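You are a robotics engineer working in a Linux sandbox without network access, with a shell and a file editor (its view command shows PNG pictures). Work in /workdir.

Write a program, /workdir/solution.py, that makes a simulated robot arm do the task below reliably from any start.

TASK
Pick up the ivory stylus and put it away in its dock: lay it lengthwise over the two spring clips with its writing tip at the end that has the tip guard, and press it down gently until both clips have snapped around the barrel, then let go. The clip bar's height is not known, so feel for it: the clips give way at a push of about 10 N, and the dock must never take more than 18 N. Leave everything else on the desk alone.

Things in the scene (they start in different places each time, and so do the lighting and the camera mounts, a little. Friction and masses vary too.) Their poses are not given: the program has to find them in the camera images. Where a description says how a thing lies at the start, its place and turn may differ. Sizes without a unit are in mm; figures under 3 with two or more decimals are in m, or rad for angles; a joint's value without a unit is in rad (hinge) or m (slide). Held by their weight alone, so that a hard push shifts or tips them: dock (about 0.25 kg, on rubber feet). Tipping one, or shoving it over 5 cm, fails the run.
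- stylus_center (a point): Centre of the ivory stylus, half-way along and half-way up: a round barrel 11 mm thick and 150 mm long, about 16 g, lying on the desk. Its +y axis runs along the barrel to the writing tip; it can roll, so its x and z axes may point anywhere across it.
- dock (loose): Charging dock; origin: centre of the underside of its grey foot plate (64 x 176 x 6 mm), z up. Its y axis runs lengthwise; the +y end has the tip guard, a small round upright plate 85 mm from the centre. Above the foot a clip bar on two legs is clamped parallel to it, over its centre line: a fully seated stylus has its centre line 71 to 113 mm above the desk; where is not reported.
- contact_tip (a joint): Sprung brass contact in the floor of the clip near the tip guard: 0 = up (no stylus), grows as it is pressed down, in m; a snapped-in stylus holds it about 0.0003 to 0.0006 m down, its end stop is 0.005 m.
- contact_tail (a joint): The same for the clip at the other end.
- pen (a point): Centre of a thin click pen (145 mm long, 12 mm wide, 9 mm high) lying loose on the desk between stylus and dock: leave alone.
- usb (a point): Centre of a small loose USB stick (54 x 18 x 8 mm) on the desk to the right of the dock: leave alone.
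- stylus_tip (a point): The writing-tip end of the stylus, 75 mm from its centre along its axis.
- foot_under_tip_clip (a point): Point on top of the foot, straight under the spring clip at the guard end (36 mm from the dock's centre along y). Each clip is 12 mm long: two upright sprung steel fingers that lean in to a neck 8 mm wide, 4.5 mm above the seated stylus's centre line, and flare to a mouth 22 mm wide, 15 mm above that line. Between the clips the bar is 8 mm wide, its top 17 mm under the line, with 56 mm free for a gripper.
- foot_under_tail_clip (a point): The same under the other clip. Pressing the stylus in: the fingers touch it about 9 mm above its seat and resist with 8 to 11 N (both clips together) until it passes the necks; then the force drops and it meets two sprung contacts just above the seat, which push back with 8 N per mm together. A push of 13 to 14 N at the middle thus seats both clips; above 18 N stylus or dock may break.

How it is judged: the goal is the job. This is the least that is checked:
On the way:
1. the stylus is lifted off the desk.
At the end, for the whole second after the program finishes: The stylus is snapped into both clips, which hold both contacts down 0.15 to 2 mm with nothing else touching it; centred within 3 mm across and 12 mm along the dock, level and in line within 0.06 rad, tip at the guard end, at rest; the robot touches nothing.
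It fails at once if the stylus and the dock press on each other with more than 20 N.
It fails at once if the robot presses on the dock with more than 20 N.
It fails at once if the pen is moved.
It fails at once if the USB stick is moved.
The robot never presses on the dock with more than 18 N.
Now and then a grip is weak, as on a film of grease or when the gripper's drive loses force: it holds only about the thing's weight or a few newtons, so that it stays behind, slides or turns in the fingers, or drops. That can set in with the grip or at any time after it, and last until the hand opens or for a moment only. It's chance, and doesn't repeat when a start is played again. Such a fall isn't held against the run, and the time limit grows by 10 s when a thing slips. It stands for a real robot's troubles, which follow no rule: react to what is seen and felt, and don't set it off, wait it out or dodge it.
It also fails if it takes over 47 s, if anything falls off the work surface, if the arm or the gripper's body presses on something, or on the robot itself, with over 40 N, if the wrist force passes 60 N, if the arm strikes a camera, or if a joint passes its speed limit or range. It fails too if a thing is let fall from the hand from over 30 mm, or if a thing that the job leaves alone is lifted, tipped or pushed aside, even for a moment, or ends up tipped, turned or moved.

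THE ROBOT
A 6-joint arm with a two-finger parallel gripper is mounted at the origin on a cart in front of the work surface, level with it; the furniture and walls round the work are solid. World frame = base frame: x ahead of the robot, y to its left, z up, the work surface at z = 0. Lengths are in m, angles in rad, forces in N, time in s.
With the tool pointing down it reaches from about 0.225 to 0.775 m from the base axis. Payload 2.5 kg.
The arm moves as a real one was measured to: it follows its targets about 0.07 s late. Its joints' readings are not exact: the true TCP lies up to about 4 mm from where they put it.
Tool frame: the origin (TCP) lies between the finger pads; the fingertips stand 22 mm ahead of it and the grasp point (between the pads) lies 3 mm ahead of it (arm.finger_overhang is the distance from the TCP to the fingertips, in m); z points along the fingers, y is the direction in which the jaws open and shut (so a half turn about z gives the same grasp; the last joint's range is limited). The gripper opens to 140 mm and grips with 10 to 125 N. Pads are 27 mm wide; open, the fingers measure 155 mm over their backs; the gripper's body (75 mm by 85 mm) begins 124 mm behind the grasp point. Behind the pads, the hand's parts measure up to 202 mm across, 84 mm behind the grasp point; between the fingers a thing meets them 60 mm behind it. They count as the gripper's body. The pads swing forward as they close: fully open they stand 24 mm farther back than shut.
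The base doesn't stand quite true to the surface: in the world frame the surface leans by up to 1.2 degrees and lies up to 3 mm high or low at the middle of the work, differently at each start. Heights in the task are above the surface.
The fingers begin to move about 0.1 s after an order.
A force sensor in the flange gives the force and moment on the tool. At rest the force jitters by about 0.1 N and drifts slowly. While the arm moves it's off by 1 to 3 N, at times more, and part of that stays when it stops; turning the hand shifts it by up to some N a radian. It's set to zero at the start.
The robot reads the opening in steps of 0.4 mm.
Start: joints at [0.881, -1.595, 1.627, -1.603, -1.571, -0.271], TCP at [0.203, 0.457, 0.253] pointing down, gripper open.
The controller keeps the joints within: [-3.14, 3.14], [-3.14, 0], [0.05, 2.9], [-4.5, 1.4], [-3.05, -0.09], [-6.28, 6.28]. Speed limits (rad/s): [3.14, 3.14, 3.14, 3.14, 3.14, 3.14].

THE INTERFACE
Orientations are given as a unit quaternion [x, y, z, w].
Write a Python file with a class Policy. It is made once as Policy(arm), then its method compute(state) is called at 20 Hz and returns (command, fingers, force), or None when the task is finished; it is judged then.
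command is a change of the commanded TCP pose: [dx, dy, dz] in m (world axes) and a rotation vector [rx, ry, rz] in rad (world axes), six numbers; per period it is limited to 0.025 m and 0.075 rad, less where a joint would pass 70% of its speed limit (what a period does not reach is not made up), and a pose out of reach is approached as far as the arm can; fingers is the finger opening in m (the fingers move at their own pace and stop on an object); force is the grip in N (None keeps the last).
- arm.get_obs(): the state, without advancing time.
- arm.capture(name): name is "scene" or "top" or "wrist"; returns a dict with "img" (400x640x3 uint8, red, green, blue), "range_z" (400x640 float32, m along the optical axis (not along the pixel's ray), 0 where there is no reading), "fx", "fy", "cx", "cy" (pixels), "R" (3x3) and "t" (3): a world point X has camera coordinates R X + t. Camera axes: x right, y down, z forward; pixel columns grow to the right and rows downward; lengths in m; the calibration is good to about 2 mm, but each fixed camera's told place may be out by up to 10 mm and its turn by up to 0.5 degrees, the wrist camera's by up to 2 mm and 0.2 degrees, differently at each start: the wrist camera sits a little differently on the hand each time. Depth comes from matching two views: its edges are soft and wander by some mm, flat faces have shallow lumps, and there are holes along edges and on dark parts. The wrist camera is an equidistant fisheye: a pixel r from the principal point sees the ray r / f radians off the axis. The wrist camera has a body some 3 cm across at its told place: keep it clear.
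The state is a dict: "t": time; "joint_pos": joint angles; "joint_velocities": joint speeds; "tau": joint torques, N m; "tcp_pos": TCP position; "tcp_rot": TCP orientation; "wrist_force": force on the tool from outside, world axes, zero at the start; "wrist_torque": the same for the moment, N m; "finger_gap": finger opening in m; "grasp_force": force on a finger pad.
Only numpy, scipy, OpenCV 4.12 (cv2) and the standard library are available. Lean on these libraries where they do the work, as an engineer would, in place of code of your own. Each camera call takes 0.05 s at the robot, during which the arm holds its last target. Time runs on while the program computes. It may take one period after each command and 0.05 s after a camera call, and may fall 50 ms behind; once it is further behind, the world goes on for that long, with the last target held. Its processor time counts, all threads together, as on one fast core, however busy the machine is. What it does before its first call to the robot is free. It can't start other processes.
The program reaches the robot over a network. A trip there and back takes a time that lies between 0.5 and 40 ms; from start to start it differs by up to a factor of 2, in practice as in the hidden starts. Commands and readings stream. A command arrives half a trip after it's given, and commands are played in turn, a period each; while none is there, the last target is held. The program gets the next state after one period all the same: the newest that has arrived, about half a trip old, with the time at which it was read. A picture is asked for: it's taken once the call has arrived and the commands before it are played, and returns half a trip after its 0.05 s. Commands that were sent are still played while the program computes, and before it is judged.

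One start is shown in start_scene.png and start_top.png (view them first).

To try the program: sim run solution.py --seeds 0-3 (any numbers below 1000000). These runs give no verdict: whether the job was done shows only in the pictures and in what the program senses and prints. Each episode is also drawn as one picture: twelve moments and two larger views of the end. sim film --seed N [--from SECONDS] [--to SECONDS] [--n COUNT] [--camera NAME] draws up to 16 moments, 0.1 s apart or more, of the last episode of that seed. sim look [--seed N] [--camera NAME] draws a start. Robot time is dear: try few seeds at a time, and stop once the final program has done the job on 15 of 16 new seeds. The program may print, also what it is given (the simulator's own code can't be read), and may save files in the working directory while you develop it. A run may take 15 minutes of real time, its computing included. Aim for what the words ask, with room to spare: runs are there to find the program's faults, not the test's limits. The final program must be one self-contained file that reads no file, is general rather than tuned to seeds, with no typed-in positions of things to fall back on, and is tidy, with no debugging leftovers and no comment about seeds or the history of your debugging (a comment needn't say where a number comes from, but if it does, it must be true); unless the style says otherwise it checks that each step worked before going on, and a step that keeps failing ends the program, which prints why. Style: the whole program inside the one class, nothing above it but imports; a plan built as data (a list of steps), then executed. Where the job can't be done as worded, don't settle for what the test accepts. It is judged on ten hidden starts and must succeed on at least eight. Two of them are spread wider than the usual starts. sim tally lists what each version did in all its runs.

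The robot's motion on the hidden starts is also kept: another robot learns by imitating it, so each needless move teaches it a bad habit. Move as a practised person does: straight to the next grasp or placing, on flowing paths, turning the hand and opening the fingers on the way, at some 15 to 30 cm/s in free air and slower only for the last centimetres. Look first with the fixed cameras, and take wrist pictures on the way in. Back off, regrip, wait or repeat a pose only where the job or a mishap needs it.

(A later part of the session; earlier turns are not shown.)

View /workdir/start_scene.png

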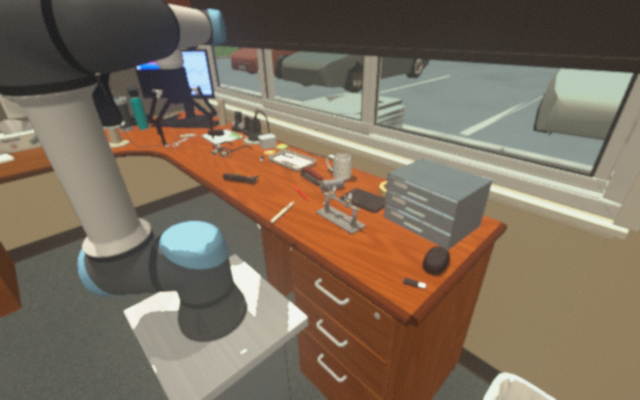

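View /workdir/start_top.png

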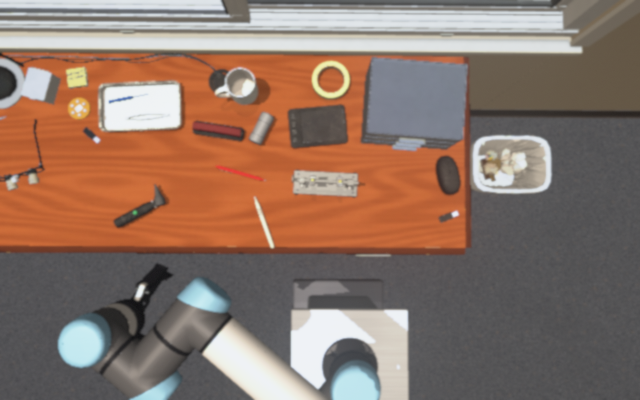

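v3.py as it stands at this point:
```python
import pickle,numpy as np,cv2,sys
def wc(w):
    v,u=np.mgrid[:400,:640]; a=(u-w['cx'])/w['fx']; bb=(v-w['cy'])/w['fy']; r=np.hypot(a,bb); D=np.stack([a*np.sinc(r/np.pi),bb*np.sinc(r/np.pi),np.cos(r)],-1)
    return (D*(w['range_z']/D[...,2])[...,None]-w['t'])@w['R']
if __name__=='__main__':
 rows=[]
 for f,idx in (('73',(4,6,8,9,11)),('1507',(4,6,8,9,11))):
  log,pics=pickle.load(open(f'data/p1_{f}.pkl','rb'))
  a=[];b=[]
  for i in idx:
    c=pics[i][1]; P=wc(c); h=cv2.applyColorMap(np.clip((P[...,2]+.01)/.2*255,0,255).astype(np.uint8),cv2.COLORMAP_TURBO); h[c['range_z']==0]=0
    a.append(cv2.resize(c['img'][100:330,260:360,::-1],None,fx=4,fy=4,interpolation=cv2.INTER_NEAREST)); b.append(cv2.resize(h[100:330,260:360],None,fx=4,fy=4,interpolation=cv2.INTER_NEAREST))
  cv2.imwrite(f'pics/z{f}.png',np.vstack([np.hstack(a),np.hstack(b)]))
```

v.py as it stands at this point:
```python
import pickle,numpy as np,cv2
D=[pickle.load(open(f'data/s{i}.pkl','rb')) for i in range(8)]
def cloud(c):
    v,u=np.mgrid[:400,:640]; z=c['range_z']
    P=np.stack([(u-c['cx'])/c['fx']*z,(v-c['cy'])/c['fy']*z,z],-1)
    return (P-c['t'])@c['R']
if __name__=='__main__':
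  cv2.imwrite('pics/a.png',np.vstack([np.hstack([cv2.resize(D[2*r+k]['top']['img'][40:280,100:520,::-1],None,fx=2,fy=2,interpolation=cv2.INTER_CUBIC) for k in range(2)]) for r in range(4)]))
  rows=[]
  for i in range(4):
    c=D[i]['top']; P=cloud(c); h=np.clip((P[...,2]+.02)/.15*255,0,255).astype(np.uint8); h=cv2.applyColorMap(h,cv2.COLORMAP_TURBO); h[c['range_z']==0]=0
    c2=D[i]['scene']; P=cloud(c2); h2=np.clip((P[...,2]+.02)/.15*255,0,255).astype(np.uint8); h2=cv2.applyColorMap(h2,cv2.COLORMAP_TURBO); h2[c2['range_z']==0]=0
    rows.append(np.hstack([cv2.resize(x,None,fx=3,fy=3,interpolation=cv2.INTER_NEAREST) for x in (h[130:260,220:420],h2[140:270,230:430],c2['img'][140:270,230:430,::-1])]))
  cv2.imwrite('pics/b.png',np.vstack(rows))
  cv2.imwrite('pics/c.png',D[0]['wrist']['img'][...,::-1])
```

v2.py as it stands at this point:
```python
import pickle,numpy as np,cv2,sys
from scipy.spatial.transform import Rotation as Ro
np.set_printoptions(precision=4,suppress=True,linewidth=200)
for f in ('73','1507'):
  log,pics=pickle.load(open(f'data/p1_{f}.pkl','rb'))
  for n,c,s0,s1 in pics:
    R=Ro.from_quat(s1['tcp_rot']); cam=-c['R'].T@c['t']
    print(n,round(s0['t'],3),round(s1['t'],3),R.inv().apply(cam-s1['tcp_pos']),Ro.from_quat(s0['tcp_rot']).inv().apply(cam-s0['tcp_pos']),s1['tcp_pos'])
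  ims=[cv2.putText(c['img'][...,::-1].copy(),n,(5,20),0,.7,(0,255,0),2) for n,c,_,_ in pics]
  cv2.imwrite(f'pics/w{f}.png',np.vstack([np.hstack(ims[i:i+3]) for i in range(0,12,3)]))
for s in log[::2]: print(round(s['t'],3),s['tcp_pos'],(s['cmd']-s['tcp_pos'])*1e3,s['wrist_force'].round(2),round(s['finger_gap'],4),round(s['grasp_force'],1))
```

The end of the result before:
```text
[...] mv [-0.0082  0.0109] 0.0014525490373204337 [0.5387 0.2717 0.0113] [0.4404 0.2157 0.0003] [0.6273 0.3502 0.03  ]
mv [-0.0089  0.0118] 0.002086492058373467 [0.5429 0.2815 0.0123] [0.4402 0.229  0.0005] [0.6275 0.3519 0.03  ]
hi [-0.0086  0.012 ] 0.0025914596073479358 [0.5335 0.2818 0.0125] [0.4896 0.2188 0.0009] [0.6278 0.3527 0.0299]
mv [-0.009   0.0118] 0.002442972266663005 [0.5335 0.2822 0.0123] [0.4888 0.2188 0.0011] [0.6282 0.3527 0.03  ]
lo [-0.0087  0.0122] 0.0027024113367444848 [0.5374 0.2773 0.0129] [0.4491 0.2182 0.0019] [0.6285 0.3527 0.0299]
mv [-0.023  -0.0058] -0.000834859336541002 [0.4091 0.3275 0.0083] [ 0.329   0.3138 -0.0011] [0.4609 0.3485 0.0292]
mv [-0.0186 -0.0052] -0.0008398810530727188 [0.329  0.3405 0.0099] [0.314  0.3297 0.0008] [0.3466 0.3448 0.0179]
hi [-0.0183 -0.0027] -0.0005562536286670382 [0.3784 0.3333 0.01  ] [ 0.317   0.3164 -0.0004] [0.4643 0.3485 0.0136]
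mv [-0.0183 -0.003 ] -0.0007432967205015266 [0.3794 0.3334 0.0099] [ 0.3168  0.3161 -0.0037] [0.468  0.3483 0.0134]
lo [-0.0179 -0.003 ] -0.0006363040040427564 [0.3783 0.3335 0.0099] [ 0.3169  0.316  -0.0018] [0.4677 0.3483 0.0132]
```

```bash
cd /workdir; cat > v5.py <<'E'
from v3 import *
from scipy.spatial.transform import Rotation as Ro
log,pics=pickle.load(open('data/p1_73.pkl','rb'))
for i in (2,6):
  n,c,s,_=pics[i]; Q=(wc(c)-s['tcp_pos'])@Ro.from_quat(s['tcp_rot']).as_matrix(); Q=Q[(c['range_z']>0)&(abs(Q[...,0])<.04)&(abs(Q[...,1])<.12)]
  print(s['finger_gap'])
  for z in np.arange(.02,-.15,-.01):
    q=Q[(Q[:,2]>z-.005)&(Q[:,2]<z+.005)]
    if len(q): print(round(z,3),len(q),np.percentile(abs(q[:,1]),98).round(3),np.percentile(q[:,0],95).round(3))
E
python3 v5.py
```

```text
0.03501
0.02 75 0.041 0.011
0.01 90 0.051 0.011
0.0 168 0.037 0.011
-0.01 189 0.044 0.011
-0.02 245 0.048 0.011
-0.03 255 0.063 0.011
-0.04 455 0.054 0.011
-0.05 768 0.051 0.016
-0.06 1703 0.049 0.01
-0.07 1136 0.053 0.01
-0.08 1577 0.054 0.01
-0.09 1924 0.054 0.01
-0.1 2270 0.054 0.01
-0.11 2293 0.056 0.01
-0.12 3436 0.056 0.015
-0.13 4794 0.059 0.015
-0.14 7454 0.062 0.017
0.0077800000000000005
0.02 66 0.02 0.039
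0.01 1204 0.008 0.037
0.0 160 0.018 0.011
-0.01 152 0.039 0.011
-0.02 175 0.043 0.011
-0.03 182 0.043 0.011
-0.04 250 0.042 0.013
-0.05 711 0.036 0.016
-0.06 1533 0.036 0.01
-0.07 1375 0.039 0.01
-0.08 1607 0.043 0.01
-0.09 2180 0.044 0.01
-0.1 2544 0.047 0.01
-0.11 2727 0.049 0.01
-0.12 3365 0.052 0.015
-0.13 4554 0.057 0.015
-0.14 7594 0.061 0.016
```

```bash
cd /workdir; cat > solution.py <<'E'
import itertools
from types import SimpleNamespace

import cv2
import numpy as np
from scipy import ndimage
from scipy.optimize import least_squares
from scipy.spatial.transform import Rotation


class Policy:
    """Picks up the ivory stylus and snaps it into the clips of its dock.

    The plan is a list of steps. Each step is a generator that yields once per control period and
    returns None if it worked, or else the name of a fault; the plan says where to go on from there.
    A hand pose is [x, y, z, heading, tilt about x, tilt about y]. Strokes are added to a queue of
    pose changes, so that they overlap into one flowing path. Units are m, rad, N and s.
    """

    PERIOD = 0.05
    UP = np.array([0.0, 0.0, 1.0])
    ACROSS, HEIGHT, TURN = [0, 1], [2], [3, 4, 5]

    # Stylus and dock. Heights in the dock are counted from the seated stylus's centre line.
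    LENGTH, RADIUS = 0.150, 0.0055
    FOOT_HALF, FOOT_TOP = np.array([0.088, 0.032]), 0.006
    CLIP_AT, MOUTH, FIRST_TOUCH = 0.036, 0.015, 0.009

    # Hand.
    TIP_CLEARANCE = 0.0013
    GAP_LOOK, GAP_PICK, GAP_EMPTY = 0.070, 0.028, 0.004
    GRIP, GRIP_LIGHT = 45.0, 10.0
    SPEED, TURN_SPEED = 0.28, 1.25

    # Pressing.
    PRESS_SPEED, PUSH_SEATED, PUSH_STALL = 0.007, 13.0, 15.0

    def __init__(self, arm):
        cv2.setNumThreads(1)
        self.arm = arm
        self.plan = [
            dict(name="survey", do=self.survey, then="reach", tries=3,
                 faults={"dock not seen": "survey", "stylus not seen": "survey"}),
            dict(name="reach", do=self.reach, then="grip", tries=5,
                 faults={"stylus not seen": "search", "no room for the hand": "search"}),
            dict(name="grip", do=self.grip, then="carry", tries=5,
                 faults={"hand empty": "search"}),
            dict(name="carry", do=self.carry, then="align", tries=5,
                 faults={"hand empty": "search", "stylus askew in the hand": "set down"}),
            dict(name="align", do=self.align, then="press", tries=6,
                 faults={"hand empty": "search", "stylus askew in the hand": "set down",
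                         "dock not seen": "back off"}),
            dict(name="press", do=self.press, then="let go", tries=5,
                 faults={"hand empty": "search", "blocked": "back off", "no seat felt": "let go"}),
            dict(name="let go", do=self.let_go, then=None, tries=5,
                 faults={"not snapped in": "regrip", "stylus not in the dock": "search"}),
            # These steps are reached only after a fault.
            dict(name="search", do=self.search, then="reach", tries=5,
                 faults={"stylus on the clips": "regrip", "stylus not seen": "search"}),
            dict(name="set down", do=self.set_down, then="search", tries=3, faults={}),
            dict(name="back off", do=self.back_off, then="align", tries=3, faults={}),
            dict(name="regrip", do=self.regrip, then="press", tries=4,
                 faults={"hand empty": "search", "stylus out of place": "carry"}),
        ]
        self.job = self.execute()
        self.state = self.pose = None
        self.queue = np.zeros((0, 6))
        self.gap, self.force = self.GAP_LOOK, self.GRIP
        self.rays = {}
        self.desk = self.dock = self.stylus = self.held = self.free_spot = None

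    # ---------------------------------------------------------------- running the plan

    def compute(self, state):
        self.state = state
        if self.pose is None:
            self.pose = self.pose_of(state["tcp_pos"], self.hand_axes(), 0.0)
        try:
            next(self.job)
        except StopIteration:
            return None
        change = self.queue[:1].sum(axis=0)
        turn = self.rotation_of(self.pose + change) * self.rotation_of(self.pose).inv()
        self.pose, self.queue = self.pose + change, self.queue[1:]
        return np.r_[change[:3], turn.as_rotvec()], self.gap, self.force

    def execute(self):
        steps = {step["name"]: step for step in self.plan}
        tried = dict.fromkeys(steps, 0)
        name, fault = self.plan[0]["name"], None
        while name:
            step = steps[name]
            if tried[name] == step["tries"]:
                print(f"Giving up: '{name}' was tried {tried[name]} times; last fault: {fault}.")
                yield from self.stop()
                return
            tried[name] += 1
            outcome = yield from step["do"]()
            if outcome:
                fault = outcome
                print(f"{self.state['t']:.1f} s, {name}: {fault}")
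            name = step["faults"][outcome] if outcome else step["then"]
        print(f"{self.state['t']:.1f} s: the stylus is seated in its dock.")

    # ---------------------------------------------------------------- steps

    def survey(self):
        """Finds desk, dock and stylus with the fixed cameras."""
        top, scene = self.look("top"), self.look("scene")
        self.desk = top.desk
        self.dock = self.find_dock(top, scene)
        if self.dock is None:
            return "dock not seen"
        self.stylus = self.find_on_desk(top) or self.find_on_desk(scene)
        if self.stylus is None:
            return "stylus not seen"
        self.free_spot = self.stylus
        yield from ()

    def reach(self):
        """Brings the fingers round the stylus, correcting the aim from a wrist picture on the way."""
        self.gap = self.GAP_LOOK
        rough = self.stylus
        goal = self.grasp_pose(rough.centre, self.easier_way_round(rough.axis), self.desk.normal)
        over = max(self.stroke(goal, self.ACROSS), self.stroke(goal, self.TURN))
        self.stroke(goal + [0, 0, 0.035, 0, 0, 0], self.HEIGHT, speed=0.15, end=over + 0.45)
        while len(self.queue) > 0.6 / self.PERIOD:
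            yield
        view = self.look("wrist", around=rough.centre)
        seen = self.find_on_desk(view, near=rough.centre)
        if seen is None:
            return "stylus not seen"
        if rough is self.free_spot:
            # The fixed cameras misplace the dock much as they misplace the stylus.
            self.dock.origin = self.dock.origin + seen.centre - rough.centre
            self.free_spot = SimpleNamespace(**vars(seen))
        self.desk, self.stylus = view.desk, seen
        goal, gap = self.choose_grasp(view, seen)
        if goal is None:
            return "no room for the hand"
        self.gap = gap
        over = max(self.stroke(goal, axes, speed=0.08) for axes in (self.ACROSS, self.TURN))
        self.stroke(goal + [0, 0, 0.015, 0, 0, 0], self.HEIGHT, speed=0.08, end=over + 0.15)
        self.stroke(goal, self.HEIGHT, speed=0.05, end=over + 0.5)
        yield from self.descend(4.0)

    def grip(self):
        self.gap, self.force = 0.0, self.GRIP
        yield from self.until(lambda: self.state["grasp_force"] > 0.7 * self.GRIP or self.is_empty(), 0.7)
        if not self.GAP_EMPTY < self.state["finger_gap"] < 3 * self.RADIUS:
            return "hand empty"
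        self.held = self.in_hand(self.stylus)

    def carry(self):
        """Lifts the stylus, checks that it came along, and heads for the air above the clips."""
        start = self.pose.copy()
        goal = self.place_pose(self.MOUTH + 0.04)
        self.stroke(goal, self.HEIGHT, speed=0.22)
        # Nothing swings sideways before the stylus is clear of what lies round it, and it passes
        # over the dock only at full height.
        near_dock = np.linalg.norm((start - goal)[:2]) < 0.22
        wait = max(0.3, len(self.queue) * self.PERIOD - 0.3) if near_dock else 0.3
        for _ in range(round(wait / self.PERIOD)):
            yield
        fault = self.check_held(self.look("wrist"))
        if fault:
            return fault
        goal = self.place_pose(self.MOUTH + 0.04)
        over = max(self.stroke(goal, self.ACROSS), self.stroke(goal, self.TURN))
        self.stroke(self.place_pose(self.MOUTH + 0.022), self.HEIGHT, speed=0.06, end=over + 0.3)
        while len(self.queue) > 0.4 / self.PERIOD:
            if self.is_empty():
                return "hand empty"
            yield

    def align(self):
        """Measures dock and stylus in one wrist picture and lines the stylus up over the clips."""
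        view = self.look("wrist", around=self.dock.origin)
        fault = self.check_held(view)
        if fault:
            return fault
        yield
        if not self.refine_dock(view):
            return "dock not seen"
        goal = self.place_pose(self.MOUTH + 0.002)
        over = max(self.stroke(goal, axes, speed=0.06) for axes in (self.ACROSS, self.TURN))
        self.stroke(goal, self.HEIGHT, speed=0.06, end=over + 0.2)
        while len(self.queue) > 2:
            yield

    def press(self):
        """Feels for the clips and pushes, the slower the harder they resist, until the stylus is seated."""
        side, up = self.dock.axes[:, 1], self.dock.axes[:, 2]
        readings, zero, touch = [], None, None
        for _ in range(round(8 / self.PERIOD)):
            if self.is_empty():
                return "hand empty"
            readings.append(self.state["wrist_force"])
            if len(readings) == 9:
                zero = np.median(readings[3:], axis=0)
            force = np.zeros(3) if zero is None else np.mean(readings[-2:], axis=0) - zero
            push = force @ up
            height = self.held_height()
            if touch is None and push > 2.5:
                touch = height
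            if push > self.PUSH_SEATED:
                snapped = touch - height > self.FIRST_TOUCH / 2 and height < self.FIRST_TOUCH / 2
                return None if snapped else "blocked"
            if height < -0.006:
                return "no seat felt"
            sideways = force @ side
            give = 0.0006 * (sideways - np.clip(sideways, -0.7, 0.7)) if touch is not None else 0.0
            speed = self.PRESS_SPEED * np.clip(1 - push / self.PUSH_STALL, 0, 1)
            self.enqueue(np.r_[(give * side - speed * up) * self.PERIOD, 0, 0, 0][None])
            yield
        return "blocked"

    def let_go(self):
        """Opens the fingers, withdraws, and checks on the way that the stylus stays down in the clips."""
        self.shift(0.001 * self.dock.axes[:, 2], ramp=0.1)
        self.gap = self.GAP_PICK
        yield from self.until(lambda: self.state["finger_gap"] > self.GAP_PICK - 0.006, 1.0)
        self.shift(0.05 * self.dock.axes[:, 2], speed=0.15)
        yield from self.finish()
        self.stylus = self.find_in_dock(self.look("wrist"))
        if self.stylus is None:
            return "stylus not in the dock"
        if not self.is_in_place(self.stylus) or self.in_dock(self.stylus.centre)[2] > self.FIRST_TOUCH / 2:
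            return "not snapped in"

    def search(self):
        """Finds the stylus after it was lost or set down."""
        yield from self.stop()
        self.gap = self.GAP_PICK
        yield from self.until(lambda: self.state["finger_gap"] > self.GAP_PICK - 0.006, 0.6)
        self.shift(max(0.0, self.clear_height() - self.pose[2]) * self.UP)
        self.gap = self.GAP_LOOK
        yield from self.finish()
        yield from self.until(lambda: self.state["finger_gap"] > self.GAP_LOOK - 0.006, 0.6)
        view = self.look("wrist")
        self.stylus = self.find_in_dock(view)
        if self.stylus:
            return "stylus on the clips"
        self.stylus = (self.find_on_desk(view) or self.find_on_desk(self.look("scene"))
                       or self.find_on_desk(self.look("top")))
        if self.stylus is None:
            # The hand itself may hide it: look again from another place.
            away = self.free_spot.centre - self.pose[:3]
            away = away if np.linalg.norm(away[:2]) > 0.1 else self.dock.origin - self.pose[:3]
            self.shift(np.r_[0.1 * self.unit(away[:2]), 0.03])
            yield from self.finish()
            return "stylus not seen"

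    def set_down(self):
        """Lays the stylus where it was found; in a light grip it turns level as it meets the desk."""
        yield from self.stop()
        spot = self.free_spot
        along = self.nearer_way_round(spot.axis)
        goal = self.grasp_pose(spot.centre - self.held.centre[0] * along, along, self.desk.normal)
        over = max(self.stroke(goal, self.ACROSS), self.stroke(goal, self.TURN))
        drop = abs(self.held.axis[2]) * self.LENGTH / 2 + 0.01
        self.stroke(goal + [0, 0, drop, 0, 0, 0], self.HEIGHT, speed=0.15, end=over + 0.4)
        yield from self.finish()
        self.force = self.GRIP_LIGHT
        self.stroke(goal, self.HEIGHT, speed=0.03)
        yield from self.descend(12.0)

    def back_off(self):
        self.stroke(self.place_pose(self.MOUTH + 0.025), self.HEIGHT, speed=0.1)
        yield from self.finish()

    def regrip(self):
        """Takes a fresh grip on a stylus that lies on the clips."""
        self.gap = self.GAP_PICK
        up = self.dock.axes[:, 2]
        along = (self.stylus.centre - self.dock.origin) @ self.dock.axes[:, 0]
        middle = self.stylus.centre - (along - np.clip(along, -0.008, 0.008)) * self.stylus.axis
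        goal = self.grasp_pose(middle - 0.001 * up, self.nearer_way_round(self.stylus.axis), up)
        over = max(self.stroke(goal, self.ACROSS), self.stroke(goal, self.TURN))
        self.stroke(goal, self.HEIGHT, speed=0.12, end=over + 0.3)
        yield from self.descend(4.0)
        fault = yield from self.grip()
        if fault:
            return fault
        if not self.is_in_place(self.stylus):
            return "stylus out of place"
        self.stroke(self.place_pose(self.MOUTH), self.ACROSS + self.HEIGHT + self.TURN, speed=0.05)
        yield from self.finish()

    # ---------------------------------------------------------------- choosing poses

    def grasp_pose(self, centre, along, up):
        """The pose that has the stylus between the pads, the fingertips just short of its underside."""
        up = self.unit(up - (up @ along) * along)
        reach = self.arm.finger_overhang - self.RADIUS + self.TIP_CLEARANCE
        return self.pose_of(centre + reach * up, np.c_[along, np.cross(along, up), -up], self.pose[3])

    def place_pose(self, height):
        """The pose that holds the stylus, tip to the guard, at a height over its seat."""
        along, _, up = self.dock.axes.T
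        side = np.cross(along, up) * np.sign(self.held.axis[0])
        in_world = np.c_[along, side, np.cross(along, side)]
        in_hand = np.c_[self.held.axis, [0, 1, 0], np.cross(self.held.axis, [0, 1, 0])]
        axes = in_world @ in_hand.T
        centre = self.dock.origin + (self.dock.seat + height) * up
        return self.pose_of(centre - axes @ self.held.centre, axes, self.pose[3])

    def nearer_way_round(self, axis):
        return axis if axis[:2] @ [np.cos(self.pose[3]), np.sin(self.pose[3])] > 0 else -axis

    def easier_way_round(self, axis):
        """The grasp is the same after a half turn, and the turn to the dock too: take the nearer."""
        return self.nearer_way_round(axis)

    def choose_grasp(self, view, stylus):
        """The most central, upright grasp for which the hand is clear of all else in the picture."""
        along = self.nearer_way_round(stylus.axis)
        points = view.points[view.valid & (view.height > 0.004) & ~self.own_hand(view)]
        points = points[np.abs(points - stylus.centre)[:, :2].max(axis=1) < 0.12] - stylus.centre
        points = points[np.linalg.norm(np.cross(points, along), axis=1) > 2 * self.RADIUS]
        for offset, lean, gap in itertools.product((0, 0.01, -0.01, 0.03, -0.03, 0.055, -0.055),
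                                                   (0, 0.2, -0.2), (self.GAP_PICK, 0.02)):
            up = Rotation.from_rotvec(lean * along).apply(self.desk.normal)
            x, y, z = ((points - offset * along) @ np.c_[along, np.cross(up, along), up]).T
            half_x = np.interp(z, [0.05, 0.06, 0.13, 0.14], [0.016, 0.022, 0.022, 0.045])
            half_y = np.interp(z, [0.0, 0.05, 0.065, 0.165], [0.010, 0.014, 0.034, 0.06]) + gap / 2
            if np.count_nonzero((np.abs(x) < half_x) & (np.abs(y) < half_y)) < 8:
                centre = stylus.centre + offset * along + 0.012 * abs(lean) * self.UP
                return self.grasp_pose(centre, along, up), gap
        return None, None

    def clear_height(self):
        """A TCP height at which the fingers pass over the dock."""
        return self.dock.origin[2] + self.dock.seat + self.MOUTH + self.arm.finger_overhang + 0.02

    # ---------------------------------------------------------------- moving

    def stroke(self, goal, axes, speed=SPEED, end=0.0, ramp=0.3):
        """Queues a smooth stroke that takes these axes to the goal. It starts now, or later if it is
        to finish `end` seconds from now; returns the time at which it finishes."""
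        change = np.zeros(6)
        change[axes] = (goal - self.pose - self.queue.sum(axis=0))[axes]
        cruise = max(np.linalg.norm(change[:3]) / speed, np.linalg.norm(change[3:]) / self.TURN_SPEED)
        shares = np.convolve(np.ones(int(cruise / self.PERIOD) + 1),
                             np.hanning(round(ramp / self.PERIOD) + 2)[1:-1])
        shares = np.r_[np.zeros(max(0, round(end / self.PERIOD) - len(shares))), shares / shares.sum()]
        self.enqueue(np.outer(shares, change))
        return len(shares) * self.PERIOD

    def shift(self, offset, **pace):
        goal = self.pose + self.queue.sum(axis=0) + np.r_[offset, 0, 0, 0]
        self.stroke(goal, self.ACROSS + self.HEIGHT, **pace)

    def enqueue(self, changes):
        self.queue = np.pad(self.queue, ((0, max(0, len(changes) - len(self.queue))), (0, 0)))
        self.queue[:len(changes)] += changes

    def finish(self):
        while len(self.queue):
            yield

    def stop(self):
        self.queue = np.outer([0.8, 0.6, 0.4, 0.2], self.queue[:1].sum(axis=0))
        yield from self.finish()

    def until(self, done, timeout):
        for _ in range(round(timeout / self.PERIOD)):
            yield
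            if done():
                return

    def descend(self, limit):
        """Plays the queued strokes, but stops short and eases off if the hand meets something."""
        pushes = [self.state["wrist_force"][2]]
        while len(self.queue):
            yield
            pushes.append(self.state["wrist_force"][2])
            if pushes[-1] - np.median(pushes) > limit:
                self.queue = self.queue[:0]
                self.shift(self.state["tcp_pos"] + 0.001 * self.UP - self.pose[:3], ramp=0.05)
                yield from self.finish()

    @staticmethod
    def rotation_of(pose):
        return Rotation.from_rotvec([pose[4], pose[5], 0]) * Rotation.from_euler("ZX", [pose[3], np.pi])

    def pose_of(self, position, axes, near_heading):
        tilt = Rotation.align_vectors(-axes[:, 2], self.UP)[0]
        x, y, _ = tilt.inv().apply(axes[:, 0])
        heading = near_heading + (np.arctan2(y, x) - near_heading + np.pi) % (2 * np.pi) - np.pi
        return np.r_[position, heading, tilt.as_rotvec()[:2]]

    # ---------------------------------------------------------------- the hand and what it holds

    def hand_axes(self):
        return Rotation.from_quat(self.state["tcp_rot"]).as_matrix()

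    def is_empty(self):
        return self.state["finger_gap"] < self.GAP_EMPTY

    def in_hand(self, stylus, axes=None, tcp=None):
        """The stylus in the tool frame; the pads keep it square to the jaws."""
        if axes is None:
            axes, tcp = self.rotation_of(self.pose).as_matrix(), self.pose[:3]
        return SimpleNamespace(centre=(stylus.centre - tcp) @ axes,
                               axis=self.unit(stylus.axis @ axes * [1, 0, 1]))

    def held_height(self):
        return self.in_dock(self.state["tcp_pos"] + self.hand_axes() @ self.held.centre)[2]

    def check_held(self, view):
        """Measures how the stylus sits in the hand; returns a fault if it cannot be docked like that."""
        x, y, z = cv2.split(self.to_frame(view.points, view.tcp, view.hand))
        between_pads = view.valid & (np.abs(y) < 0.011) & (np.abs(x) < 0.14)
        grip_height = self.arm.finger_overhang - self.RADIUS
        seen = self.find_stylus(view, between_pads & (np.abs(z - grip_height) < 0.014))
        if seen is None and not self.is_empty():
            seen = self.find_stylus(view, between_pads & (np.abs(z) < 0.1) & (view.height > 0.015))
        if self.is_empty():
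            return "hand empty"
        if seen is None:
            return "stylus askew in the hand"
        held = self.in_hand(seen, view.hand, view.tcp)
        if held.axis @ self.held.axis < 0 and not seen.tip_is_clear:
            held.axis = -held.axis
        self.held = held
        if abs(held.centre[0]) > 0.012 or abs(held.axis[2]) > 0.25:
            return "stylus askew in the hand"

    def in_dock(self, point):
        """A point relative to the centre of a seated stylus: towards the guard, across, and up."""
        return (point - self.dock.origin) @ self.dock.axes - self.dock.seat * self.UP

    def is_in_place(self, stylus):
        along, across, _ = np.abs(self.in_dock(stylus.centre))
        return along < 0.01 and across < 0.004 and stylus.axis @ self.dock.axes[:, 0] > np.cos(0.06)

    # ---------------------------------------------------------------- seeing

    def look(self, name, around=None):
        """Takes a picture and works out each pixel's ray, world point and height above the desk."""
        shot = self.arm.capture(name)
        if name not in self.rays:
            v, u = np.indices(shot["range_z"].shape, dtype=np.float32)
            x, y = (u - shot["cx"]) / shot["fx"], (v - shot["cy"]) / shot["fy"]
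            angle = np.maximum(np.hypot(x, y), 1e-6)
            stretch = np.tan(angle) / angle if name == "wrist" else 1.0
            self.rays[name] = np.dstack([x * stretch, y * stretch, np.ones_like(x)]).astype(np.float32)
        eye = -shot["R"].T @ shot["t"]
        points = cv2.transform(self.rays[name] * shot["range_z"][..., None], np.c_[shot["R"].T, eye])
        image = shot["img"]
        view = SimpleNamespace(
            name=name, eye=eye, turn=shot["R"], points=points, valid=shot["range_z"] > 0,
            bright=image[..., 0] > 90,
            # Positive on ivory and grey, negative on the red-brown wood, in light and in shade.
            paleness=image[..., 2].astype(np.float32) - 0.47 * image[..., 0].astype(np.float32))
        if name == "wrist":
            if self.mount is None:
                self.mount = (self.hand_axes().T @ shot["R"].T, (eye - self.state["tcp_pos"]) @ self.hand_axes())
            view.hand = shot["R"].T @ self.mount[0].T
            view.tcp = eye - view.hand @ self.mount[1]
        view.desk = self.fit_desk(view, around)
        view.height = cv2.transform(points, np.r_[view.desk.normal, -view.desk.level][None])
        return view

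    def fit_desk(self, view, around):
        """The desk's plane as this view has it, from the bare wood in reach or round a given point."""
        points = view.points[::4, ::4][(view.valid & (view.paleness < 0))[::4, ::4]].astype(float)
        centre, radius = (np.zeros(3), 0.8) if around is None else (around, 0.18)
        points = points[(np.abs(points[:, 2]) < 0.035) & (np.hypot(*(points - centre)[:, :2].T) < radius)]
        if len(points) < 100:
            return self.desk
        terms = np.c_[points[:, :2], np.ones(len(points))]
        fit = np.array([0, 0, np.median(points[:, 2])])
        for _ in range(4):
            error = np.abs(terms @ fit - points[:, 2])
            good = error <= 3 * np.median(error)
            fit = np.linalg.lstsq(terms[good], points[good, 2], rcond=None)[0]
        normal = self.unit(np.r_[-fit[:2], 1])
        return SimpleNamespace(normal=normal, level=fit[2] * normal[2])

    def own_hand(self, view):
        """The pixels that show the gripper, and the soft depth edges round it."""
        x, y, z = cv2.split(self.to_frame(view.points, view.tcp, view.hand))
        hand = (z < self.arm.finger_overhang) & (np.abs(x) < 0.025) & (np.abs(y) < 0.1) & ~view.bright
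        return cv2.dilate((hand & view.valid).astype(np.uint8), np.ones((9, 9), np.uint8)) > 0

    def hit_plane(self, view, rays, normal, level):
        rays = rays @ view.turn
        return view.eye + rays * ((level - view.eye @ normal) / (rays @ normal))[:, None]

    def find_on_desk(self, view, near=None):
        low = view.valid & (view.height > -0.008) & (view.height < 0.03)
        seen = self.find_stylus(view, low, near)
        if seen is None and view.name == "wrist":
            # Against or on the grey foot, only its height sets the stylus apart.
            seen = self.find_stylus(view, low & (view.height > self.FOOT_TOP + 0.002), near)
        return seen

    def find_in_dock(self, view):
        x, y, z = cv2.split(self.to_frame(view.points, self.dock.origin, self.dock.axes))
        z -= self.dock.seat
        return self.find_stylus(view, view.valid & (np.abs(x) < 0.13) & (np.abs(y) < 0.0075)
                                & (z > -0.003) & (z < 0.03))

    def find_stylus(self, view, region, near=None):
        """The pale streak within a region of the picture that best matches the stylus's size."""
        region = cv2.morphologyEx(region.astype(np.uint8), cv2.MORPH_CLOSE, np.ones((3, 3), np.uint8))
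        _, labels, stats, _ = cv2.connectedComponentsWithStats(region & view.bright & (view.paleness > 0))
        found = []
        for label, (left, top, width, height, area) in enumerate(stats):
            if label and 40 < area < 8000 and max(width, height) > 15:
                rows, columns = np.nonzero(labels[top:top + height, left:left + width] == label)
                barrel = self.fit_barrel(view, (rows + top, columns + left))
                if barrel and (near is None or np.linalg.norm(barrel.centre - near) < 0.07):
                    found.append(barrel)
        return min(found, key=lambda barrel: abs(barrel.length - self.LENGTH), default=None)

    def fit_barrel(self, view, pixels):
        """Centre and tipward axis of a streak of pixels, or None if it is not shaped like the stylus."""
        points = view.points[pixels][view.valid[pixels]]
        if len(points) < 30 or not 0.1 < np.linalg.norm(np.ptp(points, axis=0)) < 0.22:
            return None
        axis, centre = cv2.fitLine(points[::1 + len(points) // 300], cv2.DIST_HUBER, 0.002, 0, 0).reshape(2, 3)
        axis, centre = axis.astype(float), centre.astype(float)
        sight = view.eye - centre
        facing = self.unit(sight - (sight @ axis) * axis)
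        centre -= 0.8 * self.RADIUS * facing
        normal, level = view.desk.normal, view.desk.level + self.RADIUS
        if view.name != "wrist" or (abs(centre @ normal - level) < 0.003 and abs(axis @ normal) < 0.03):
            centre -= (centre @ normal - level) * normal
            axis = self.unit(axis - (axis @ normal) * normal)
        else:
            normal, level = facing, facing @ centre

        # Colour gives a sharper outline than depth does.
        side = np.cross(normal, axis)
        outline = self.hit_plane(view, self.rays[view.name][pixels], normal, level) - centre
        along, across = outline @ axis, outline @ side
        slope, offset = np.polyfit(along, across, 1)
        across -= slope * along + offset
        length, middle = np.ptp(along), (along.max() + along.min()) / 2
        width = np.sqrt(12) * np.std(across) * abs(normal @ facing)
        if not (0.13 < length < 0.168 and 0.005 < width < 0.018):
            return None
        ahead, behind = (np.std(across[(sign * (along - middle) > length / 2 - 0.016)]) for sign in (1, -1))
        return SimpleNamespace(centre=centre + middle * axis + (slope * middle + offset) * side,
                               axis=self.unit(axis + slope * side) * (1 if ahead < behind else -1),
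                               length=length, tip_is_clear=min(ahead, behind) < 0.8 * max(ahead, behind))

    def find_dock(self, top, scene):
        """The dock, roughly: a long, narrow bar standing well above the desk, higher at its guard end."""
        raised = top.valid & (top.height > 0.042) & (top.height < 0.3)
        labels, _ = ndimage.label(ndimage.binary_closing(raised), np.ones((3, 3)))
        for label, box in enumerate(ndimage.find_objects(labels), 1):
            part = (labels[box] == label) & raised[box]
            points, heights = top.points[box][part], top.height[box][part]
            if len(points) < 80 or not 0.06 < heights.max() < 0.15:
                continue
            middle, size, angle = cv2.minAreaRect(points[:, :2].copy())
            if not (0.145 < max(size) < 0.2 and min(size) < 0.05 and 0.2 < np.hypot(*middle) < 0.8):
                continue
            along = np.r_[cv2.fitLine(points[:, :2].copy(), cv2.DIST_L2, 0, 0, 0)[:2, 0], 0]
            axes = self.frame_along(along, top.desk.normal)
            origin = np.r_[middle, np.mean(points[:, 2] - heights)]
            rise, clip_tops = 0.0, []
            for view in (top, scene):
                x, y, _ = cv2.split(self.to_frame(view.points, origin, axes))
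                bar = view.valid & (np.abs(x) < 0.115) & (np.abs(y) < 0.035) & (view.height > 0.042) & (view.height < 0.15)
                if np.count_nonzero(bar) > 50:
                    x, z = x[bar], view.height[bar]
                    rise += z[x > x.max() - 0.018].max() - z[x < x.min() + 0.018].max()
                    clip_tops.append(np.percentile(z, 99))
            return SimpleNamespace(origin=origin, axes=self.frame_along(along if rise > 0 else -along, top.desk.normal),
                                   seat=np.mean(clip_tops) - self.MOUTH, rise=rise)
        return None

    def refine_dock(self, view):
        """Fits the foot's outline against the wood and reads the clips' height; False if they are not seen."""
        normal, level = view.desk.normal, view.desk.level
        axes = self.frame_along(self.dock.axes[:, 0], normal)
        origin = self.dock.origin - (self.dock.origin @ normal - level) * normal
        low = view.valid & (np.abs(view.height - self.FOOT_TOP / 2) < 0.008)
        rays = []
        for here, there in ((np.s_[:, :-1], np.s_[:, 1:]), (np.s_[:-1], np.s_[1:])):
            a, b = view.paleness[here], view.paleness[there]
            edge = low[here] & low[there] & (a * b < 0)
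            share = (a[edge] / (a[edge] - b[edge]))[:, None]
            rays.append((1 - share) * self.rays["wrist"][here][edge] + share * self.rays["wrist"][there][edge])
        # The outline follows the plate's upper or lower edge, whichever shows farther out.
        edges = np.array([(self.hit_plane(view, np.vstack(rays), normal, level + z) - origin) @ axes[:, :2]
                          for z in (0.0, self.FOOT_TOP)])

        def outside(shift):
            cos, sin = np.cos(shift[2]), np.sin(shift[2])
            return np.abs((edges - shift[:2]) @ np.array([[cos, -sin], [sin, cos]])) - self.FOOT_HALF

        def distance(shift):
            return outside(shift).max(axis=2).min(axis=0)

        shift = np.zeros(3)
        edges = edges[:, np.abs(distance(shift)) < 0.02]
        if edges.shape[1] < 80:
            return False
        for scale in (0.004, 0.0007):
            shift = least_squares(distance, shift, loss="cauchy", f_scale=scale, x_scale=[1, 1, 15], max_nfev=15).x
        on_edge = np.abs(distance(shift)) < 0.0015
        on_end = np.argmax(outside(shift)[1], axis=1) == 0
        if np.count_nonzero(on_edge & on_end) < 10 or np.count_nonzero(on_edge & ~on_end) < 50:
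            return False
        origin = origin + axes[:, :2] @ shift[:2]
        axes = Rotation.from_rotvec(shift[2] * normal).as_matrix() @ axes

        x, y, z = cv2.split(self.to_frame(view.points, origin, axes))
        under_stylus = (view.tcp + view.hand @ self.held.centre - origin) @ normal - 2 * self.RADIUS
        clips = (view.valid & (np.abs(np.abs(x) - self.CLIP_AT) < 0.005) & (np.abs(y) < 0.013)
                 & (z > self.dock.seat) & (z < under_stylus))
        clips = cv2.erode(clips.astype(np.uint8), np.ones((3, 3), np.uint8)) > 0
        if np.count_nonzero(clips) < 10:
            return False
        self.dock = SimpleNamespace(origin=origin, axes=axes, seat=np.percentile(z[clips], 90) - self.MOUTH)
        return True

    # ---------------------------------------------------------------- geometry

    @staticmethod
    def unit(vector):
        return vector / np.linalg.norm(vector)

    def frame_along(self, along, up):
        side = self.unit(np.cross(up, along))
        return np.c_[np.cross(side, up), side, up]

    @staticmethod
    def to_frame(points, origin, axes):
        return cv2.transform(points, np.c_[axes.T, -axes.T @ origin])
E
python3 - <<'E'
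s=open('/workdir/solution.py').read()
s=s.replace("self.held = self.free_spot = None","self.held = self.free_spot = self.mount = None")
s=s.replace('''        top, scene = self.look("top"), self.look("scene")
''','''        top, scene = self.look("top"), self.look("scene")
        if self.mount is None:
            self.look("wrist")  # Taken at rest, this tells where the camera sits on the hand.
''')
open('/workdir/solution.py','w').write(s)
E
cat > off.py <<'E'
import pickle,numpy as np,time
from solution import Policy
np.set_printoptions(precision=4,suppress=True,linewidth=200)
class Arm:
    finger_overhang=.022
    def capture(s,n): return s.d[n]
def mk(i):
    a=Arm(); a.d=dict(pickle.load(open(f'data/s{i}.pkl','rb'))); p=Policy(a); t=time.process_time(); p.compute(a.d['st']); return p,a,time.process_time()-t
if __name__=='__main__':
  for i in range(8):
    p,a,t=mk(i); print(i,round(t,3),p.dock.origin,p.dock.axes[:,0],p.dock.seat,p.dock.rise,'\n  ',p.stylus,'\n  ',p.find_on_desk(p.look('scene')),'\n  ',p.find_on_desk(p.look('wrist')))
  for i,f in ((0,'73'),(1,'1507')):
    p,a,t=mk(i); log,pics=pickle.load(open(f'data/p1_{f}.pkl','rb')); r=p.stylus
    for n,c,s,_ in pics:
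        a.d['wrist']=c; p.state=s; t=time.process_time()
        if n in('hi','lo') or (n=='mv' and s['t']<5):
            v=p.look('wrist',r.centre); e=p.find_on_desk(v,r.centre); print(n,e, e and p.choose_grasp(v,e))
            if n=='lo': p.dock.origin+=e.centre-r.centre; p.pose=p.choose_grasp(v,e)[0]; p.held=p.in_hand(e); print(p.held,p.dock.origin)
        elif n!='grip':
            v=p.look('wrist',p.dock.origin); print(n,p.check_held(v),p.held); d=p.dock
            if n!='lift': print('   ',p.refine_dock(v),p.dock.origin,p.dock.axes[:,0],p.dock.axes[:,2],p.dock.seat); p.dock=d
        print('   t',round(time.process_time()-t,3))
E
OPENBLAS_NUM_THREADS=1 python3 off.py
```

```text
0 0.05 [ 0.4434 -0.0553  0.0045] [0.3309 0.9436 0.0104] 0.095199436 0.020049587 
   namespace(centre=array([0.5379, 0.2899, 0.0138]), axis=array([0.4907, 0.8713, 0.0092]), length=np.float64(0.15134305362691458), tip_is_clear=np.True_) 
   namespace(centre=array([-0.2241,  1.3526,  0.0406]), axis=array([ 1.    ,  0.0061, -0.0034]), length=np.float64(0.16371062333599506), tip_is_clear=np.True_) 
   namespace(centre=array([0.5279, 0.2816, 0.0062]), axis=array([0.4953, 0.8687, 0.0039]), length=np.float64(0.1503847993061992), tip_is_clear=np.True_)
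1 0.04 [ 0.4712  0.0313 -0.008 ] [-0.2884  0.9575  0.0099] 0.07588847 -0.029935643 
   namespace(centre=array([0.3806, 0.3466, 0.0006]), axis=array([ 0.9859, -0.1662, -0.0175]), length=np.float64(0.15219536372750597), tip_is_clear=np.True_) 
   namespace(centre=array([0.3912, 0.3357, 0.0064]), axis=array([ 0.9876, -0.1565, -0.0114]), length=np.float64(0.15085802285975713), tip_is_clear=np.True_) 
   namespace(centre=array([0.3844, 0.3279, 0.0048]), axis=array([ 0.9836, -0.179 , -0.0206]), length=np.float64(0.14860360636502962), tip_is_clear=np.True_)
2 0.037 [ 0.5306 -0.0927  0.0005] [0.2768 0.9608 0.018 ] 0.08741929 0.030863687 
   namespace(centre=array([0.4776, 0.3114, 0.0127]), axis=array([-0.7926, -0.6095, -0.0145]), length=np.float64(0.15366174616449244), tip_is_clear=np.True_) 
   namespace(centre=array([0.4658, 0.3159, 0.0113]), axis=array([0.7821, 0.6228, 0.0206]), length=np.float64(0.1569402931765472), tip_is_clear=np.False_) 
   namespace(centre=array([0.4653, 0.2995, 0.0053]), axis=array([-0.8006, -0.5991, -0.0066]), length=np.float64(0.1505659690268604), tip_is_clear=np.True_)
3 0.04 [0.4302 0.0079 0.0028] [-0.0569  0.9984 -0.0009] 0.065283045 -0.026835836 
   namespace(centre=array([0.5136, 0.3667, 0.0099]), axis=array([0.8359, 0.5486, 0.0148]), length=np.float64(0.15184328828922228), tip_is_clear=np.True_) 
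   namespace(centre=array([0.4424, 0.6045, 0.0014]), axis=array([-0.4817,  0.8763, -0.0082]), length=np.float64(0.14719862223273522), tip_is_clear=np.True_) 
   namespace(centre=array([0.5124, 0.3681, 0.0016]), axis=array([0.8431, 0.5376, 0.013 ]), length=np.float64(0.14964673093132896), tip_is_clear=np.True_)
4 0.04 [ 0.4998  0.0945 -0.0103] [ 0.3304  0.9438 -0.007 ] 0.08587131 0.011860058 
   namespace(centre=array([ 0.5195,  0.4644, -0.006 ]), axis=array([-0.9998,  0.0149,  0.0142]), length=np.float64(0.14980735890197733), tip_is_clear=np.True_) 
   namespace(centre=array([0.4297, 0.6035, 0.0084]), axis=array([-0.4737,  0.8807,  0.004 ]), length=np.float64(0.15921219121580332), tip_is_clear=np.True_) 
   namespace(centre=array([0.5232, 0.4545, 0.0008]), axis=array([-0.9998,  0.0133,  0.017 ]), length=np.float64(0.15303801010057633), tip_is_clear=np.True_)
5 0.04 [ 0.509  -0.043  -0.0069] [0.1381 0.9903 0.0169] 0.063881546 0.026785392 
   namespace(centre=array([0.4736, 0.3653, 0.0057]), axis=array([-0.1057, -0.9943, -0.017 ]), length=np.float64(0.14969106905307278), tip_is_clear=np.True_) 
   namespace(centre=array([0.4724, 0.3725, 0.0078]), axis=array([-0.1257, -0.992 , -0.015 ]), length=np.float64(0.1579574220130471), tip_is_clear=np.True_) 
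   namespace(centre=array([0.4728, 0.3592, 0.0034]), axis=array([-0.1102, -0.9938, -0.0133]), length=np.float64(0.14985975345439306), tip_is_clear=np.True_)
6 0.036 [ 0.4614 -0.0253  0.0074] [ 0.1009  0.9949 -0.0025] 0.10292394 0.016447976 
   namespace(centre=array([0.4955, 0.4016, 0.0119]), axis=array([-0.5238,  0.8518,  0.0044]), length=np.float64(0.15099021093187023), tip_is_clear=np.True_) 
   None 
   namespace(centre=array([0.4951, 0.3988, 0.0065]), axis=array([-0.5108,  0.8596,  0.01  ]), length=np.float64(0.1513724067629008), tip_is_clear=np.True_)
7 0.035 [ 0.4893  0.018  -0.0008] [0.1764 0.9841 0.0197] 0.07344434 0.0039886013 
   namespace(centre=array([0.4541, 0.208 , 0.0074]), axis=array([-0.8361,  0.5485, -0.0051]), length=np.float64(0.1510119729320674), tip_is_clear=np.True_) 
   namespace(centre=array([0.45  , 0.209 , 0.0076]), axis=array([-0.844 ,  0.5363,  0.006 ]), length=np.float64(0.14630144148289242), tip_is_clear=np.False_) 
   namespace(centre=array([0.4467, 0.2015, 0.0068]), axis=array([-0.8277,  0.5612,  0.0018]), length=np.float64(0.1533677623195655), tip_is_clear=np.True_)
mv namespace(centre=array([0.5286, 0.2846, 0.0069]), axis=array([0.4966, 0.868 , 0.0053]), length=np.float64(0.1507089401659505), tip_is_clear=np.True_) (array([0.5286, 0.2845, 0.0247, 1.0512, 0.0084, 0.004 ]), 0.028)
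   t 0.017
mv None None
   t 0.019
hi namespace(centre=array([0.5291, 0.2864, 0.0081]), axis=array([0.4961, 0.8683, 0.0061]), length=np.float64(0.1512971399848398), tip_is_clear=np.True_) (array([0.5018, 0.2385, 0.0255, 1.0517, 0.0091, 0.0036]), 0.028)
   t 0.021
mv namespace(centre=array([0.5293, 0.2869, 0.0079]), axis=array([0.4975, 0.8675, 0.0061]), length=np.float64(0.15091245596574268), tip_is_clear=np.True_) (array([0.502 , 0.239 , 0.0254, 1.0501, 0.0091, 0.0036]), 0.028)
   t 0.021
lo namespace(centre=array([0.5293, 0.2866, 0.0082]), axis=array([0.4979, 0.8672, 0.0062]), length=np.float64(0.1515287900166723), tip_is_clear=np.True_) (array([0.502 , 0.2387, 0.0256, 1.0497, 0.0092, 0.0036]), 0.028)
namespace(centre=array([ 0.055 , -0.    ,  0.0178]), axis=array([ 1., -0.,  0.])) [ 0.4348 -0.0586 -0.0011]
   t 0.034
   t 0.0
lift None namespace(centre=array([-0.0008,  0.0011,  0.0174]), axis=array([ 1.    , -0.    ,  0.0095]))
   t 0.004
mv None namespace(centre=array([-0.0009,  0.0011,  0.0176]), axis=array([ 0.9999, -0.    ,  0.0129]))
    False [ 0.4348 -0.0586 -0.0011] [0.3309 0.9436 0.0104] [ 0.0021 -0.0117  0.9999] 0.095199436
   t 0.015
d1 None namespace(centre=array([-0.0007,  0.0011,  0.0176]), axis=array([ 0.9998, -0.    ,  0.0173]))
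    True [ 0.4335 -0.0549 -0.001 ] [0.3437 0.939  0.0114] [ 0.0081 -0.0151  0.9999] 0.104803
   t 0.014
d2 None namespace(centre=array([-0.0009,  0.001 ,  0.0176]), axis=array([ 0.9999, -0.    ,  0.0115]))
    True [ 0.4336 -0.055  -0.0009] [0.3417 0.9397 0.0116] [ 0.0077 -0.0152  0.9999] 0.10637011
   t 0.014
d3 None namespace(centre=array([-0.0007,  0.0011,  0.0176]), axis=array([ 0.9998, -0.    ,  0.0181]))
    True [ 0.4337 -0.0549 -0.0009] [0.3425 0.9395 0.0122] [ 0.0078 -0.0158  0.9998] 0.10464477
   t 0.013
d4 None namespace(centre=array([-0.0008,  0.0011,  0.0176]), axis=array([ 0.9999, -0.    ,  0.0159]))
    True [ 0.4336 -0.0545 -0.0008] [0.3434 0.9391 0.0124] [ 0.007  -0.0157  0.9999] 0.104238145
   t 0.013
mv None None
   t 0.013
mv None None
   t 0.011
hi namespace(centre=array([0.39  , 0.3313, 0.005 ]), axis=array([ 0.9838, -0.1779, -0.02  ]), length=np.float64(0.14971410449879063), tip_is_clear=np.True_) (array([ 0.4445,  0.3214,  0.0217, -0.179 ,  0.0057,  0.0193]), 0.028)
   t 0.014
mv namespace(centre=array([0.3906, 0.3312, 0.0048]), axis=array([ 0.9842, -0.1756, -0.0206]), length=np.float64(0.14964241712134468), tip_is_clear=np.True_) (array([ 0.4451,  0.3214,  0.0215, -0.1766,  0.0058,  0.0199]), 0.028)
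   t 0.014
lo namespace(centre=array([0.3911, 0.331 , 0.0049]), axis=array([ 0.9842, -0.1759, -0.0197]), length=np.float64(0.1498098817315634), tip_is_clear=np.True_) (array([ 0.4456,  0.3212,  0.0216, -0.1768,  0.0057,  0.019 ]), 0.028)
namespace(centre=array([-0.055 , -0.    ,  0.0178]), axis=array([ 1.,  0., -0.])) [ 0.4817  0.0156 -0.0038]
   t 0.019
   t 0.0
lift None namespace(centre=array([ 0.0028, -0.0009,  0.0171]), axis=array([-1.    , -0.    ,  0.0019]))
   t 0.005
mv None namespace(centre=array([ 0.0029, -0.0008,  0.0197]), axis=array([-0.9994, -0.    , -0.036 ]))
    False [ 0.4817  0.0156 -0.0038] [-0.2884  0.9575  0.0099] [ 0.0169 -0.0053  0.9998] 0.07588847
   t 0.014
d1 None namespace(centre=array([ 0.0031, -0.0008,  0.0196]), axis=array([-0.9991, -0.    , -0.0433]))
    True [ 0.4758  0.013  -0.0015] [-0.2979  0.9546  0.0075] [ 0.0219 -0.001   0.9998] 0.084929086
   t 0.013
d2 None namespace(centre=array([ 0.003 , -0.0008,  0.0197]), axis=array([-0.9991, -0.    , -0.0424]))
    True [ 0.4757  0.013  -0.0015] [-0.2979  0.9546  0.0076] [ 0.022  -0.0011  0.9998] 0.08427118
   t 0.015
d3 None namespace(centre=array([ 0.0022, -0.0008,  0.0198]), axis=array([-0.9994, -0.    ,  0.0335]))
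    False [ 0.4817  0.0156 -0.0038] [-0.2884  0.9575  0.0099] [ 0.0169 -0.0053  0.9998] 0.07588847
   t 0.015
d4 None namespace(centre=array([ 0.003 , -0.001 ,  0.0196]), axis=array([-0.9998,  0.    , -0.0216]))
    True [ 0.476   0.0135 -0.0014] [-0.2955  0.9553  0.0073] [ 0.022  -0.0008  0.9998] 0.07649485
   t 0.014
```

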